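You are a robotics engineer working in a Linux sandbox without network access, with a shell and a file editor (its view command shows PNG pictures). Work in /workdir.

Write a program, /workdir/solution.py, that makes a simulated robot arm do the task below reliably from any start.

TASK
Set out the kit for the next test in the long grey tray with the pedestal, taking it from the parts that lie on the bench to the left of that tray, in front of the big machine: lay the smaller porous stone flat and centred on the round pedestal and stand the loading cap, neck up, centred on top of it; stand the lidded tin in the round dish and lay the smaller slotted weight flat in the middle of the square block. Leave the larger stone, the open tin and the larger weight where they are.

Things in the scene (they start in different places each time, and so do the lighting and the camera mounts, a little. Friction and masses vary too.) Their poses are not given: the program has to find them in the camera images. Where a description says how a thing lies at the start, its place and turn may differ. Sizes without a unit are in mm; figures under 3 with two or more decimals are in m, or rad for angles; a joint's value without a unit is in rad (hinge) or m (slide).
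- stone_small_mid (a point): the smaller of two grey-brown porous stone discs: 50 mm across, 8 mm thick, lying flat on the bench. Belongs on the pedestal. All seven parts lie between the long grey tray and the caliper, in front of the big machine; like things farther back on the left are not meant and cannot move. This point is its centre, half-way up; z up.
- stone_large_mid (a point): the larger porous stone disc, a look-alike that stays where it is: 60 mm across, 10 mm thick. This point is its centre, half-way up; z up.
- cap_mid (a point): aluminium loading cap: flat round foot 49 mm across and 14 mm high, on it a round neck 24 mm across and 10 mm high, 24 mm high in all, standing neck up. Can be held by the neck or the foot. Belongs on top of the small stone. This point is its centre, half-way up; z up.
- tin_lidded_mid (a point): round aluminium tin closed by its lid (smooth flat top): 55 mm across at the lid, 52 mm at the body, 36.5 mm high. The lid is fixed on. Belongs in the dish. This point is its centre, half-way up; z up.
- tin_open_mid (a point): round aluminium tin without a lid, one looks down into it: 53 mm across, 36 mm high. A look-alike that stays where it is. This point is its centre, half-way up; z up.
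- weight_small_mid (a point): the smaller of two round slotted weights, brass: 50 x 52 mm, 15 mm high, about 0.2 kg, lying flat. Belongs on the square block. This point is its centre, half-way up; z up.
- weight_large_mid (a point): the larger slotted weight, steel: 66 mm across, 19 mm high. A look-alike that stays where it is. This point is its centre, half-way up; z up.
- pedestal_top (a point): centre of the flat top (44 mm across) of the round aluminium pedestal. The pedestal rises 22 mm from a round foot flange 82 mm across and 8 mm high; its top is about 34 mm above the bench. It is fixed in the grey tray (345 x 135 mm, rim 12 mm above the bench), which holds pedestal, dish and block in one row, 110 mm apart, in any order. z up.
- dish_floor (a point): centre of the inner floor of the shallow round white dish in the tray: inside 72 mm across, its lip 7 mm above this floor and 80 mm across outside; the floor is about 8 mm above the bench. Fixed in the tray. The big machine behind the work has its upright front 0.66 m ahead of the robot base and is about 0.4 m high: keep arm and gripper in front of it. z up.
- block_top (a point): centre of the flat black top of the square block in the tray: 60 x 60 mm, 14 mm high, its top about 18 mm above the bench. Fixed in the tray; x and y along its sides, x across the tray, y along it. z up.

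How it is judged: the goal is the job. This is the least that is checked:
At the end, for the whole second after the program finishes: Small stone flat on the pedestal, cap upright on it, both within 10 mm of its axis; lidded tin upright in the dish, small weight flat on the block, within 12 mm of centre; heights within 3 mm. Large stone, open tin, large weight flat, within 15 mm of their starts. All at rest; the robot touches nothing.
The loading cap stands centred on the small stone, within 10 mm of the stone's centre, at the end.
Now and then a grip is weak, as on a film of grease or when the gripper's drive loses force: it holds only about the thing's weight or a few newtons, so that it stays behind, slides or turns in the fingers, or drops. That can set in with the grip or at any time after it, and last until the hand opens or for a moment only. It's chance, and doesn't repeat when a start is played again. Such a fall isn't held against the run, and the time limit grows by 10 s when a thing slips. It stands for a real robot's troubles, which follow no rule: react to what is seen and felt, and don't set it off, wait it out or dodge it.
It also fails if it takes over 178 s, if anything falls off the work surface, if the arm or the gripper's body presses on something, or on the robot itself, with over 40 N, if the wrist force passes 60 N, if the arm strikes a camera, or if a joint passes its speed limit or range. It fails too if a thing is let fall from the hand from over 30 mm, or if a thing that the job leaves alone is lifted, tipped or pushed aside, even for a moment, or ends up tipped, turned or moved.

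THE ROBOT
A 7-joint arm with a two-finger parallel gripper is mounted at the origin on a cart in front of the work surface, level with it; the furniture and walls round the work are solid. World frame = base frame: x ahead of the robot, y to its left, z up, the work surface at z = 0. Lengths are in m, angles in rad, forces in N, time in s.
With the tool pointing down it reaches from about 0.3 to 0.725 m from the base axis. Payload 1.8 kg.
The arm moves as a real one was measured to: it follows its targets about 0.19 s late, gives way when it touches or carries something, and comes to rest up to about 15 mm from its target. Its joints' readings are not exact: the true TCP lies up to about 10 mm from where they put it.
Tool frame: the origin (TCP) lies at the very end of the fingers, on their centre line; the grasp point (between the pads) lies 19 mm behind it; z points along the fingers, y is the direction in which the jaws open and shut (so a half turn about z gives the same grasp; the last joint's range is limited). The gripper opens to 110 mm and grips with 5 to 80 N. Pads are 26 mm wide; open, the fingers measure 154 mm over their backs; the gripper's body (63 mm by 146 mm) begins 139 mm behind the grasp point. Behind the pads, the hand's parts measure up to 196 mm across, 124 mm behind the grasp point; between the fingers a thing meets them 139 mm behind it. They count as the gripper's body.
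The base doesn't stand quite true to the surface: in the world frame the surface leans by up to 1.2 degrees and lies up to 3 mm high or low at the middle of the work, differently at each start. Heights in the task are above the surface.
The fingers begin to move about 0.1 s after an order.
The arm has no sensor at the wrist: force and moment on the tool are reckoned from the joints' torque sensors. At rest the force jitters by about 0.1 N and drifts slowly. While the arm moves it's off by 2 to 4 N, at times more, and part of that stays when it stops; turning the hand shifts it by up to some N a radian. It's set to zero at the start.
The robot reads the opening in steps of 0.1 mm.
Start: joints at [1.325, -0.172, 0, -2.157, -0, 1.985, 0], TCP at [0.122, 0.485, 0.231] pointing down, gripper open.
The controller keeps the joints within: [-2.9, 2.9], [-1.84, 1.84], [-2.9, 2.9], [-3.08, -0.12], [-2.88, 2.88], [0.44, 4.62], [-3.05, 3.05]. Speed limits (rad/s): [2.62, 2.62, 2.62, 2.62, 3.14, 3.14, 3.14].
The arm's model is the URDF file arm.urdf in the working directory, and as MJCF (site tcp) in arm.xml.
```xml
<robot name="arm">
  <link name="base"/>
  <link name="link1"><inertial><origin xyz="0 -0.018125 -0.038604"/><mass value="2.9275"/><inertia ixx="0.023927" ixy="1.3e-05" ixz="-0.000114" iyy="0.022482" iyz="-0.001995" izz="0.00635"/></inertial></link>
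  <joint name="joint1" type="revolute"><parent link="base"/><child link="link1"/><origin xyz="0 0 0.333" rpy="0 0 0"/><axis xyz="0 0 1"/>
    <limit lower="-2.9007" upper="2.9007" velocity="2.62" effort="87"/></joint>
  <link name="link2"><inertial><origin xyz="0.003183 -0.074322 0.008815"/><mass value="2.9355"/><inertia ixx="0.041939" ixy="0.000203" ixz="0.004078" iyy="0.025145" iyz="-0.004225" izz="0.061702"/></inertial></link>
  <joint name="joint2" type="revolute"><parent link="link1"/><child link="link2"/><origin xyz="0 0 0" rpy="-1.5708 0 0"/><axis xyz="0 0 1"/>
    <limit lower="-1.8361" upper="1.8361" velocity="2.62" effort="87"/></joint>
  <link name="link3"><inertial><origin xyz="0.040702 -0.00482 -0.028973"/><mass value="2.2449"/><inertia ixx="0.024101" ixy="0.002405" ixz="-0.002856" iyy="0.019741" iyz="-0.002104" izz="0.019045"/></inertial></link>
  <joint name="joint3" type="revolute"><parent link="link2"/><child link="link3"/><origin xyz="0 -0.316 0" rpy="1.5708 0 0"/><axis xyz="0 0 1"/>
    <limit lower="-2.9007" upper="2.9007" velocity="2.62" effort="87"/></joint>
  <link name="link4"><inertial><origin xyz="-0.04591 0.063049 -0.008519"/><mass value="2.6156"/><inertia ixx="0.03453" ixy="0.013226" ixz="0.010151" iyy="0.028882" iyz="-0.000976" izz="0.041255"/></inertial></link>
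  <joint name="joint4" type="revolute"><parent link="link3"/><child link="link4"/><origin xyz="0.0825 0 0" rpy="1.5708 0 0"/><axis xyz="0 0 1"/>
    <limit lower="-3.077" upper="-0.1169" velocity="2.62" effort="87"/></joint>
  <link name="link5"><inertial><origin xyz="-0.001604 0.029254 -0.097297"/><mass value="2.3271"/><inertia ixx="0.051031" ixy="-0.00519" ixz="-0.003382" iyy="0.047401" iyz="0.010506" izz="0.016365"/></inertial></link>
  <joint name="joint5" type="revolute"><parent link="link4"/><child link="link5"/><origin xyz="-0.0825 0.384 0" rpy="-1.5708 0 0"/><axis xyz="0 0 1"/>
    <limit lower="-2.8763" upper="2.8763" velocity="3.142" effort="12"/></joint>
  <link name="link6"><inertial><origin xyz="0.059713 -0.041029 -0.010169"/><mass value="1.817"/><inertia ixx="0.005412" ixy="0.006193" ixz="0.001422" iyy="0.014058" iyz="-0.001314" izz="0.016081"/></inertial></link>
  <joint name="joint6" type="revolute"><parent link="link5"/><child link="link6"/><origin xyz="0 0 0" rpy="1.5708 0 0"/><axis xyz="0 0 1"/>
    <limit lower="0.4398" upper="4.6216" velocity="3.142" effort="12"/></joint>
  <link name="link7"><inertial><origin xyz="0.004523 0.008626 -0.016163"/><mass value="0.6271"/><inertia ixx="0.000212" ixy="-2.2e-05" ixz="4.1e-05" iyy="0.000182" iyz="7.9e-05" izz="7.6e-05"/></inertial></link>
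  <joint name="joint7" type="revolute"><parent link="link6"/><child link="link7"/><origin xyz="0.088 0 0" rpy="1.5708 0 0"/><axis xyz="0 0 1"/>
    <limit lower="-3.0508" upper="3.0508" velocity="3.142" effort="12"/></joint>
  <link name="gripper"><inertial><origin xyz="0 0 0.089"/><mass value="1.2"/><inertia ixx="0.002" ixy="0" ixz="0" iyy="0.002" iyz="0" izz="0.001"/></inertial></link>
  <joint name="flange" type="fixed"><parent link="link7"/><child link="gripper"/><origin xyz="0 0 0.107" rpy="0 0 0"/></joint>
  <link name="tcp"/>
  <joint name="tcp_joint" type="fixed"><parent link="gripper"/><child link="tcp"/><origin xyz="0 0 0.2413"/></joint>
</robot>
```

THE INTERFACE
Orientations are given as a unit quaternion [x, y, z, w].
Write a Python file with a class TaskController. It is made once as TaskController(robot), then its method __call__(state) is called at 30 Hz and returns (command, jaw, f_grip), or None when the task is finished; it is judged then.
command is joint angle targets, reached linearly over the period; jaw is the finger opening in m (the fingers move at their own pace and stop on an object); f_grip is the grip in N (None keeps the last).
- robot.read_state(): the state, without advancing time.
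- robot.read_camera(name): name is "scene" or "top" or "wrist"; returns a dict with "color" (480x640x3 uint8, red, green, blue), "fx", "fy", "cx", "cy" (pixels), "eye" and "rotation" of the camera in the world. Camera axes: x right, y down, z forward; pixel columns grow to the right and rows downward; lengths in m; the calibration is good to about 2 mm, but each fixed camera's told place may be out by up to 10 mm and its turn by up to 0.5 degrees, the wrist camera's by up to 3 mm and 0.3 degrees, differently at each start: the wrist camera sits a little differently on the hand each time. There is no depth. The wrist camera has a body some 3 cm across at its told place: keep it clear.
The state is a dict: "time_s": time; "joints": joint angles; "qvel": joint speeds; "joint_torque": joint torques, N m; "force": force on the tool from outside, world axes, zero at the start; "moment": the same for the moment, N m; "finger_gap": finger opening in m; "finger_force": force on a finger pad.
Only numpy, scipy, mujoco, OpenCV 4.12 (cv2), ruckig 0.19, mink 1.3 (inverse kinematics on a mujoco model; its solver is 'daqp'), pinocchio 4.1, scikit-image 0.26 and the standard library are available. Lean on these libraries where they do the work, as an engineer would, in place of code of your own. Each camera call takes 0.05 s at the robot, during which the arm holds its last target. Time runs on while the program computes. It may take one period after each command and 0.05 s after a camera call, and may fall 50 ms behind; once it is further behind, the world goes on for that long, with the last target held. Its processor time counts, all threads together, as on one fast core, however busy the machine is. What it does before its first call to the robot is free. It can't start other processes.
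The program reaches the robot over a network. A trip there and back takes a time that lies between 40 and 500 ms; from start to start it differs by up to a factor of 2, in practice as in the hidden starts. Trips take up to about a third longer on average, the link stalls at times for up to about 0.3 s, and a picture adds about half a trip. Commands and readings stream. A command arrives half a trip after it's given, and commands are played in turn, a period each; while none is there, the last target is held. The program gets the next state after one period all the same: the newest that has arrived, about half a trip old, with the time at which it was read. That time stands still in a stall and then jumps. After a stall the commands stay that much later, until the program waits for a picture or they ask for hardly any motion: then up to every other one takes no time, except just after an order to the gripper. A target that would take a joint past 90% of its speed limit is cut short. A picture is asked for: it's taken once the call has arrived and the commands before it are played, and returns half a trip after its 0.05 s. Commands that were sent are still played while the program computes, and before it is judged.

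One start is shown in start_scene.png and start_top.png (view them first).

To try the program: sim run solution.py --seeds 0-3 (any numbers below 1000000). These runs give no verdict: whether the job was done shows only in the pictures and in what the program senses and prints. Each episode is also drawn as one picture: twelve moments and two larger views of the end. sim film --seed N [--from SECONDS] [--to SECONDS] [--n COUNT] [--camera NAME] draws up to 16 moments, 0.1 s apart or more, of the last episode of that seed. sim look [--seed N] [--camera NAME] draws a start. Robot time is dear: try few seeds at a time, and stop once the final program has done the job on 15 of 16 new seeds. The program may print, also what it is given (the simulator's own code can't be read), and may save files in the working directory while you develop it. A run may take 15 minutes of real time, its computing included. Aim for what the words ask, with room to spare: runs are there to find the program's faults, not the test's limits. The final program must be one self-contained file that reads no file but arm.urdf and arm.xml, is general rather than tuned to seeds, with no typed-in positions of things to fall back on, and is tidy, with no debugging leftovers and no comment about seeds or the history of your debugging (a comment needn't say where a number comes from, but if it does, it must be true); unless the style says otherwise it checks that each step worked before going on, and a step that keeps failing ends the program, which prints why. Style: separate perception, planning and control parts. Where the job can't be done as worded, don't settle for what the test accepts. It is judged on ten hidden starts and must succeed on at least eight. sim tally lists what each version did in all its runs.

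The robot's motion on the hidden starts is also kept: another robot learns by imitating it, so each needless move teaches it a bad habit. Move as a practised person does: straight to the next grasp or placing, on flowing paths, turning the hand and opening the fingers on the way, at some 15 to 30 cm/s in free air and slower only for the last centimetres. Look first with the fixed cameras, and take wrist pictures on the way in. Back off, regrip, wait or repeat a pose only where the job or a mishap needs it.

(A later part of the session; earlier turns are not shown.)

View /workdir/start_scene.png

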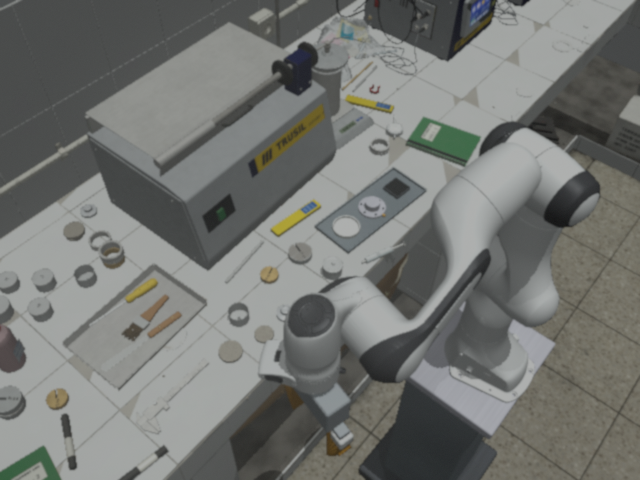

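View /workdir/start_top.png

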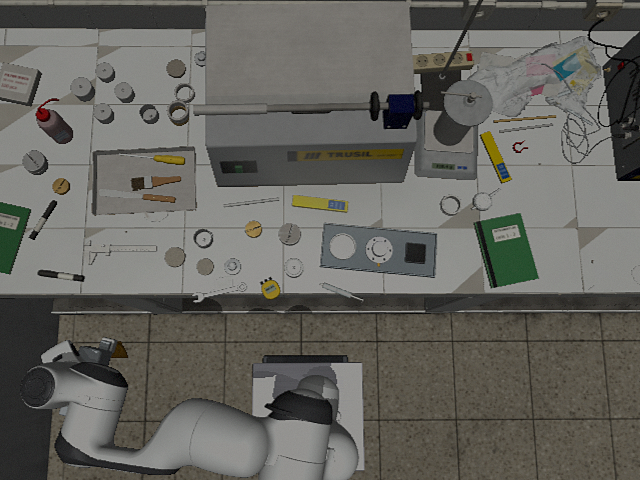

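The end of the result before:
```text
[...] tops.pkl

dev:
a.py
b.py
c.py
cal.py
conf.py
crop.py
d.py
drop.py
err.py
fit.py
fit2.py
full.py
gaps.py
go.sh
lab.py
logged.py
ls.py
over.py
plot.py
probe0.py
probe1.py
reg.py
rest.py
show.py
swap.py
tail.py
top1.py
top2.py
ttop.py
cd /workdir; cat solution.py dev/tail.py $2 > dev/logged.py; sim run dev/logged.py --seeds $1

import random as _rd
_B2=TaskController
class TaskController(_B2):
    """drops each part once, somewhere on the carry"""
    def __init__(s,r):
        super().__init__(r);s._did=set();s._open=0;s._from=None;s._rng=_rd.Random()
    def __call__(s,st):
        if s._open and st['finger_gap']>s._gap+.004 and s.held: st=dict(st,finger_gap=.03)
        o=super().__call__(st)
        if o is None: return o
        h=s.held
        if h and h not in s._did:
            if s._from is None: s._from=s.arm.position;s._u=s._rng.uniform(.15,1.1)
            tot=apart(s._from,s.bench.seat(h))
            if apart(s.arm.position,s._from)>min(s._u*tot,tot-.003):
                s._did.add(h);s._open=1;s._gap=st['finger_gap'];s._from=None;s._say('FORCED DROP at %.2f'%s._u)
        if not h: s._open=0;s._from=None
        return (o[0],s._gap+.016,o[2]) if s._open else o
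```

```bash
cd /workdir && sed -n 1100,1250p solution.py; wc -l solution.py; awk 'length>100{print NR": "$0}' solution.py; cat dev/ls.py dev/crop.py dev/full.py; python dev/ls.py data/r_216360727.pkl
```

```text

    def _straddle(self, part, base):
        """Lower the open fingers round a part, to the height at which they hold it."""
        arm = self.arm

        def touching():
            return arm.state["finger_force"] > 1.0

        if part.thin and not self.bench.raised(part):
            touch = yield from self._feel_down(base, 0.015, touching)
            if touch is None:
                raise Lost("the bench was not felt beside it", self.bench.position(part))
        else:
            arm.move_to_height(base + part.tip_height, 0.15)
            while arm.lift.moving and not touching():
                yield
            touch = arm.tcp[2] if touching() else None
        if touch is not None:
            if touch > base + 0.010:
                self.blocked[part].append(arm.yaw)
                raise Mishap("a finger came down on something")
            arm.move_to_height(touch + part.tip_height - self.TOUCH_ALLOWANCE)
            yield from self._finish_moving(early=0.1)

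    def _close_on(self, part):
        width = 2 * part.radius
        self.jaw = width - self.GREATEST_GIVE - 0.008
        gaps = deque(maxlen=2)
        for _ in range(60):
            yield
            gaps.append(self.arm.state["finger_gap"])
            stopped = self.arm.state["finger_force"] > 0.9 * self.grip or gaps[-1] < width + 0.002
            if stopped and np.ptp(gaps) < 0.0003 and self.arm.fresh:
                break
        if not width - self.GREATEST_GIVE < gaps[-1] < width + 0.002:
            raise Lost(f"the fingers closed to {gaps[-1] * 1000:.0f} mm", self.bench.position(part))
        self.held = part
        self.arm.payload = part.mass

    def _set_down(self, expected):
        """Lower the held part until its seat bears it, then take the pressure off."""
        arm = self.arm
        resting = arm.vertical_force

        def pressing(force):
            push = arm.vertical_force - resting
            return push > 9 or (push > force and arm.tcp_velocity[2] > -0.005)

        touch = yield from self._feel_down(expected, 0.007, lambda: pressing(2.0))
        if touch is not None and touch > expected + 0.009:
            self._say(f"{self.held.name} hangs low or askew: letting it settle in a light grip")
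            self.grip = self.LIGHT_GRIP
            arm.move_to_height(touch - 0.004)
            for _ in range(15):
                yield
            touch = yield from self._feel_down(expected, 0.003, lambda: pressing(5.0))
        arm.payload = 0.0
        if touch is not None:  # a weak grip lets the part slide up, and no touch is felt
            arm.move_to_height(touch + 0.0005)
            yield from self._finish_moving(early=0.07)

    def _open_from(self, part):
        self.held, self.arm.payload = None, 0.0
        self.jaw, self.grip = max(self.jaw, opening_for(part)), self.FIRM_GRIP
        for _ in range(6):
            yield
1165 solution.py
1016:             self._say(f"{part.name} lies on its seat, {bench.offset(part) * 1000:.1f} mm off centre")
import sys,pickle
for f in sys.argv[1:]:
    log,pics,txt=pickle.load(open(f,'rb'));print(f,[(n,c['by'][1][1:3],(c['part'] or '')[-5:],round(log[min(c['i'],len(log)-1)]['time_s'])) for n,c in enumerate(pics)])
import sys,pickle,numpy as np,cv2
T=[]
for arg in sys.argv[1:]:
  f,ix=arg.split(':');log,pics,txt=pickle.load(open(f,'rb'))
  for n in eval(ix+','):
    c=pics[n];im=c['color'][90:400,125:455,::-1];im=cv2.resize(np.clip(im*(235/np.percentile(im,98)),0,255).astype('u1'),None,fx=1.15,fy=1.15,interpolation=cv2.INTER_CUBIC);cv2.putText(im,'%s %d %s'%(f[-9:-4],n,c['by'][1]),(3,15),0,.5,(0,0,255));T.append(im)
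T+=[T[0]*0]*(-len(T)%5)
cv2.imwrite('/tmp/z.png',np.vstack([np.hstack(T[i:i+5]) for i in range(0,len(T),5)]))
import sys,pickle;sys.path.insert(0,'.')
from solution import *
np.set_printoptions(precision=3,suppress=True,linewidth=220)
T=[]
for arg in sys.argv[1:]:
  f,ix=arg.split(':');log,pics,txt=pickle.load(open(f,'rb'))
  for n in eval(ix+','):
    c=pics[n];im=c['color'][...,::-1].copy();im=np.clip(im*(235/np.percentile(im,98)),0,255).astype('u1')
    if c['name']=='wrist':
      v=WristView(c,c['gap']);print(n,c['by'][1],c['part'],[(p,round(q,2)) for e,a,k,p,h,q in c['calls']])
      for e,a,k,p,h,q in c['calls']:
        for u in v._outline(e,np.append(p,h))[1][::2]: im[int(np.clip(u[1]+.5,0,479)),int(np.clip(u[0]+.5,0,639))]=(0,0,255)
    else:
      v=View(c);b=Bench(Survey(v))
      im=cv2.resize(im[150:330,130:370],(640,480),interpolation=cv2.INTER_CUBIC)
      for p in PARTS:
        u=(v.project(b.position(p)+p.height*UP)-[130,150])*640/240;cv2.putText(im,p.name,tuple(u.astype(int)),0,.5,(0,0,255));print(p.name,np.array(b.candidates[p])[:,:2].tolist().__repr__()[:0],np.array(b.candidates[p])[:,:2].ravel())
    T.append(im)
T+=[T[0]*0]*(-len(T)%3)
cv2.imwrite('/tmp/z.png',np.vstack([np.hstack(T[i:i+3]) for i in range(0,len(T),3)]))
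data/r_216360727.pkl [(0, '_c', '', 0), (1, 'pi', 'eight', 3), (2, 'pl', 'eight', 7), (3, 'fi', 'eight', 9), (4, 'pi', 'eight', 10), (5, 'pl', 'eight', 13), (6, 'pl', 'eight', 15), (7, 'pi', 'd tin', 18), (8, 'pl', 'd tin', 22), (9, 'fi', 'd tin', 24), (10, 'pi', 'd tin', 26), (11, 'fi', 'd tin', 27), (12, 'pi', 'd tin', 29), (13, 'fi', 'd tin', 30), (14, 'pi', 'd tin', 31), (15, 'fi', 'd tin', 33), (16, 'pi', 'd tin', 34)]
```

```bash
cd /workdir && python dev/full.py data/r_216360727.pkl:8,9,10,11,12,13
```

View /tmp/z.png

```text
8 _place lidded tin [(array([ 0.511, -0.215,  0.041]), 0.5), (array([ 0.505, -0.223,  0.003]), 1)]
9 _find lidded tin [(array([ 0.506, -0.214,  0.011]), 0.74), (array([ 0.506, -0.214,  0.012]), 0.74), (array([ 0.506, -0.214,  0.012]), 0.74), (array([ 0.506, -0.214,  0.012]), 0.74), (array([ 0.513, -0.211,  0.036]), 0.69), (array([ 0.513, -0.211,  0.036]), 0.69), (array([ 0.505, -0.223,  0.002]), 1)]
10 _pick lidded tin [(array([ 0.505, -0.214,  0.012]), 0.68)]
11 _find lidded tin [(array([ 0.506, -0.214,  0.012]), 0.68), (array([ 0.506, -0.214,  0.013]), 0.68), (array([ 0.506, -0.214,  0.013]), 0.68), (array([ 0.506, -0.214,  0.013]), 0.68), (array([ 0.511, -0.208,  0.038]), 0.64), (array([ 0.509, -0.21 ,  0.035]), 0.63), (array([ 0.505, -0.223,  0.002]), 1)]
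12 _pick lidded tin [(array([ 0.505, -0.214,  0.012]), 0.69)]
13 _find lidded tin [(array([ 0.506, -0.214,  0.012]), 0.7), (array([ 0.506, -0.214,  0.012]), 0.7), (array([ 0.506, -0.214,  0.013]), 0.7), (array([ 0.506, -0.214,  0.012]), 0.7), (array([ 0.511, -0.212,  0.043]), 0.63), (array([ 0.512, -0.213,  0.042]), 0.64), (array([ 0.505, -0.223,  0.002]), 1)]
```

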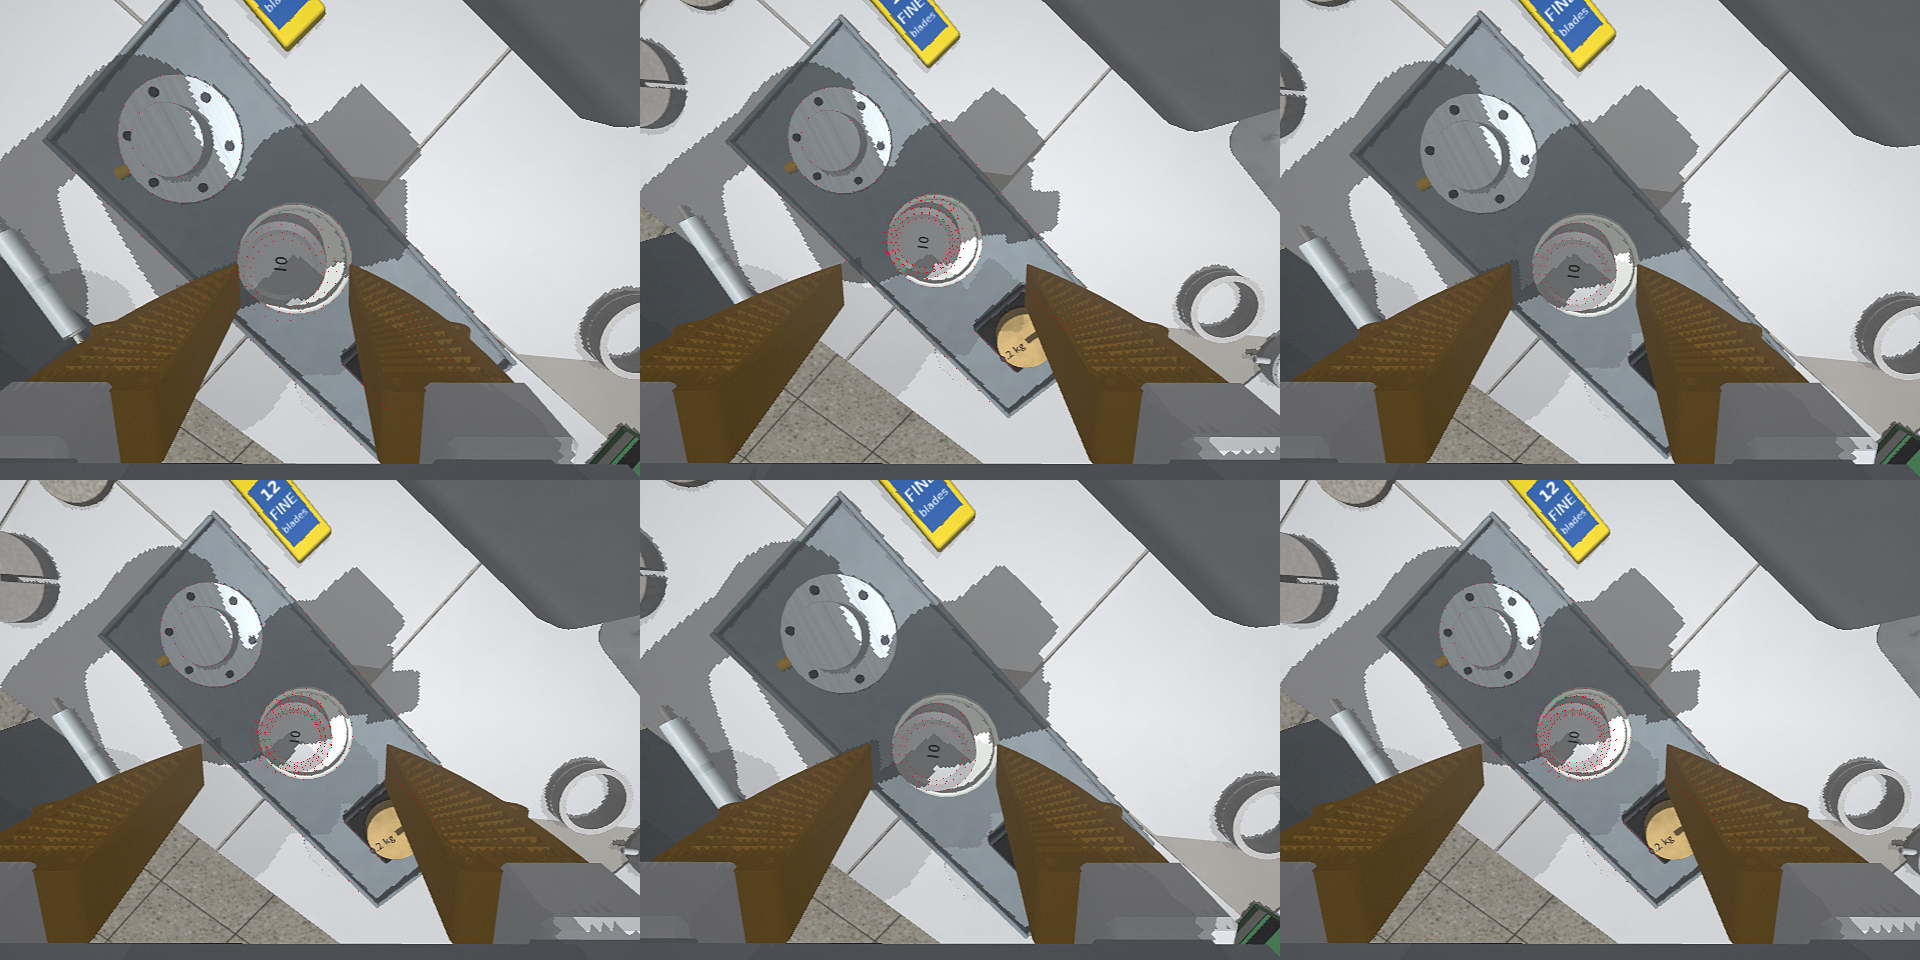

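```bash
cd /workdir && cat dev/conf.py dev/tail.py; for f in data/r_*.pkl; do python - $f <<'E'
import sys,pickle
try:
    r=pickle.load(open(sys.argv[1],'rb')); print(sys.argv[1],len(r[1]),list(r[1][1].keys()))
except Exception as e: print(e)
E
done
```

```text
import sys,pickle;sys.path.insert(0,'.')
from solution import *
import re,collections
np.set_printoptions(precision=2,suppress=True,linewidth=220)
Q=collections.defaultdict(list)
def rec(key,v,k,m):
    v._has_finish(k,m.position)
    riv=v.dbg[2]
    ok=v.locate_part(k,m.position,.002,.001) is not None
    Q[key].append((m.quality,v._weakest_ring(k,m.position),v.dbg[0]*100,v.dbg[1],riv,ok))
verbose='-v' in sys.argv
for f in [a for a in sys.argv[1:] if a!='-v']:
  log,pics,txt=pickle.load(open(f,'rb'))
  b=Bench(Survey(View(pics[0])));gone=set();byname={p.name:p for p in KIT}
  if verbose: print(f)
  for n,c in enumerate(pics[1:],1):
    v=WristView(c,c['gap'] if log[c['i']-1]['held'] else log[c['i']-1]['jaw']);part=byname[c['part']]
    nxt=pics[n+1]['i'] if n+1<len(pics) else len(log)
    L=log[c['i']:nxt]
    if c['by'][1]=='_find': break
    if c['by'][1]=='_pick':
        m=v._match_part(part,b.position(part),.04,.008)
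        b.note_part(part,m.position)
        if verbose and any(l['finger_force']>1 and l['finger_gap']>.062 for l in L): print(' pick',part.name,'%.1f'%(1e3*(min(l['tcp'][2] for l in L)-m.position[2])))
        for o in PARTS:
            if o in gone: continue
            u=v.project(b.position(o)+.01*UP)
            if not(50<u[0]<590 and 50<u[1]<400) or v.open[int(u[1]),int(u[0])]==0: continue
            for k in KIT:
                rec((k.name,o.name+('*' if o is part else '')),v,k,v._match_part(k,b.position(o),.025,.008))
        gone.add(part)
    elif log[c['i']-1]['held']:
        p=v.tcp-part.tip_height*UP;h=v._match_part(part,p,.012,.001);rec((part.name,'held'),v,part,h);v.hide_part(part,h.position)
        old=b.seat(part);t=v.locate_tray(b.tray,.012 if b.measured_tray else .028);b.note_tray(t);seat=b.seat(part)
        if verbose: print(' place',part.name,'%.1f'%(1e3*(min(l['tcp'][2] for l in L)-seat[2]-part.tip_height)),'hand',(h.position-v.tcp)@v.tool_axes*1e3,end=' ')
        hp=h.position-v.tcp
    else:
        p=b.seat(part);h=v._match_part(part,p,.015,.002);rec((part.name,'set'),v,part,h)
        v.hide_part(part,h.position);t=v.locate_tray(b.tray,.006)
        if verbose and t:
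            p2=p+t.station(part.station)-b.tray.station(part.station);h2=WristView(c,log[c['i']-1]['jaw'])._match_part(part,p2,.015,.0003)
            print('  set',(h.position-p)@v.tool_axes*1e3,'handerr',(v.tcp+hp-p)@v.tool_axes*1e3,'traymove',(p2-p)@v.tool_axes*1e3,'samepic',(h2.position-p2)@v.tool_axes*1e3)
        b.note_part(part,h.position)
for k in sorted(Q):
    a=np.array(Q[k],float);true=k[1].startswith(k[0]) or k[1] in('held','set')
    if true or a[:,5].any() or '-a' in sys.argv or k==('lidded tin','open tin'): print('%-13s %-14s'%k,len(a),'ok',int(a[:,5].sum()),*['%s %.2f..%.2f'%(n,a[:,i].min(),a[:,i].max()) for i,n in enumerate(['q','ring','grain','tint','spread'])])


# ---- development logger
import pickle as _pk, time as _tm
class _Rob:
    def __init__(s,r,o): s.r=r;s.o=o
    def read_state(s): return s.r.read_state()
    def read_camera(s,n):
        c=s.r.read_camera(n)
        import sys
        fr=sys._getframe(1);names=[];part=None
        for _ in range(4):
            if fr is None: break
            names.append(fr.f_code.co_name)
            if part is None and 'part' in fr.f_locals: part=fr.f_locals['part'].name
            fr=fr.f_back
        s.o._pics.append(dict(c,name=n,i=len(s.o._log),gap=s.o.arm.state['finger_gap'],by=names,part=part,calls=[]));return c
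_cur=[None]
_mp=WristView._match_part;_lt=WristView.locate_tray
def _m(self,part,pos,*a,**k):
    m=_mp(self,part,pos,*a,**k);_cur[0]._pics[-1]['calls'].append((part_edges(part,self.eye-pos),a,k,m.position,np.zeros(3),m.quality));return m
def _t(self,tray,r):
    m=_lt(self,tray,r)
    if m: _cur[0]._pics[-1]['calls'].append((tray_edges(tray),0,0,m.centre,Rotation.from_matrix(m.axes).as_rotvec(),1))
    return m
WristView._match_part=_m;WristView.locate_tray=_t
_Base=TaskController
class TaskController(_Base):
    def __init__(s,r):
        s._log=[];s._pics=[];s._txt=[];_cur[0]=s;super().__init__(_Rob(r,s))
    def _say(s,t): s._txt.append((len(s._log),t));super()._say(t)
    def _dump(s):
        n='data/r_%d.pkl'%(_tm.time_ns()//1000000%10**9);_pk.dump((s._log,s._pics,s._txt),open(n,'wb'));print(n)
    def __call__(s,st):
        t=_tm.process_time()
        try: o=super().__call__(st)
        except Exception:
            s._dump();raise
        if o is None: s._dump()
        else: s._log.append(dict(st,u=o[0],jaw=o[1],ref=s.arm.position,yaw=s.arm.yaw,tcp=s.arm.tcp,qr=s.arm.wanted.q,held=s.held and s.held.name,payload=s.arm.payload,cpu=_tm.process_time()-t))
        return o
data/r_214367959.pkl 2 ['color', 'fx', 'fy', 'cx', 'cy', 'eye', 'rotation', 'name', 'i', 'gap', 'by', 'part', 'calls']
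data/r_214368423.pkl 2 ['color', 'fx', 'fy', 'cx', 'cy', 'eye', 'rotation', 'name', 'i', 'gap', 'by', 'part', 'calls']
data/r_214435702.pkl 8 ['color', 'fx', 'fy', 'cx', 'cy', 'eye', 'rotation', 'name', 'i', 'gap', 'by', 'part', 'calls']
data/r_214438759.pkl 13 ['color', 'fx', 'fy', 'cx', 'cy', 'eye', 'rotation', 'name', 'i', 'gap', 'by', 'part', 'calls']
data/r_214440520.pkl 13 ['color', 'fx', 'fy', 'cx', 'cy', 'eye', 'rotation', 'name', 'i', 'gap', 'by', 'part', 'calls']
data/r_214870010.pkl 14 ['color', 'fx', 'fy', 'cx', 'cy', 'eye', 'rotation', 'name', 'i', 'gap', 'by', 'part', 'calls']
data/r_214878209.pkl 13 ['color', 'fx', 'fy', 'cx', 'cy', 'eye', 'rotation', 'name', 'i', 'gap', 'by', 'part', 'calls']
data/r_214880414.pkl 16 ['color', 'fx', 'fy', 'cx', 'cy', 'eye', 'rotation', 'name', 'i', 'gap', 'by', 'part', 'calls']
data/r_214892059.pkl 15 ['color', 'fx', 'fy', 'cx', 'cy', 'eye', 'rotation', 'name', 'i', 'gap', 'by', 'part', 'calls']
data/r_215140720.pkl 13 ['color', 'fx', 'fy', 'cx', 'cy', 'eye', 'rotation', 'name', 'i', 'gap', 'by', 'part', 'calls']
data/r_215141974.pkl 13 ['color', 'fx', 'fy', 'cx', 'cy', 'eye', 'rotation', 'name', 'i', 'gap', 'by', 'part', 'calls']
data/r_215152705.pkl 13 ['color', 'fx', 'fy', 'cx', 'cy', 'eye', 'rotation', 'name', 'i', 'gap', 'by', 'part', 'calls']
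data/r_215160706.pkl 15 ['color', 'fx', 'fy', 'cx', 'cy', 'eye', 'rotation', 'name', 'i', 'gap', 'by', 'part', 'calls']
data/r_215392789.pkl 11 ['color', 'fx', 'fy', 'cx', 'cy', 'eye', 'rotation', 'name', 'i', 'gap', 'by', 'part', 'calls']
data/r_215407316.pkl 9 ['color', 'fx', 'fy', 'cx', 'cy', 'eye', 'rotation', 'name', 'i', 'gap', 'by', 'part', 'calls']
data/r_215419298.pkl 21 ['color', 'fx', 'fy', 'cx', 'cy', 'eye', 'rotation', 'name', 'i', 'gap', 'by', 'part', 'calls']
data/r_215421579.pkl 23 ['color', 'fx', 'fy', 'cx', 'cy', 'eye', 'rotation', 'name', 'i', 'gap', 'by', 'part', 'calls']
data/r_215566935.pkl 17 ['color', 'fx', 'fy', 'cx', 'cy', 'eye', 'rotation', 'name', 'i', 'gap', 'by', 'part', 'calls']
data/r_215605553.pkl 13 ['color', 'fx', 'fy', 'cx', 'cy', 'eye', 'rotation', 'name', 'i', 'gap', 'by', 'part', 'calls']
data/r_215638505.pkl 13 ['color', 'fx', 'fy', 'cx', 'cy', 'eye', 'rotation', 'name', 'i', 'gap', 'by', 'part', 'calls']
data/r_215680942.pkl 15 ['color', 'fx', 'fy', 'cx', 'cy', 'eye', 'rotation', 'name', 'i', 'gap', 'by', 'part', 'calls']
data/r_216304340.pkl 19 ['color', 'fx', 'fy', 'cx', 'cy', 'eye', 'rotation', 'name', 'i', 'gap', 'by', 'part', 'calls']
data/r_216360727.pkl 17 ['color', 'fx', 'fy', 'cx', 'cy', 'eye', 'rotation', 'name', 'i', 'gap', 'by', 'part', 'calls']
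data/r_216413689.pkl 24 ['color', 'fx', 'fy', 'cx', 'cy', 'eye', 'rotation', 'name', 'i', 'gap', 'by', 'part', 'calls']
```

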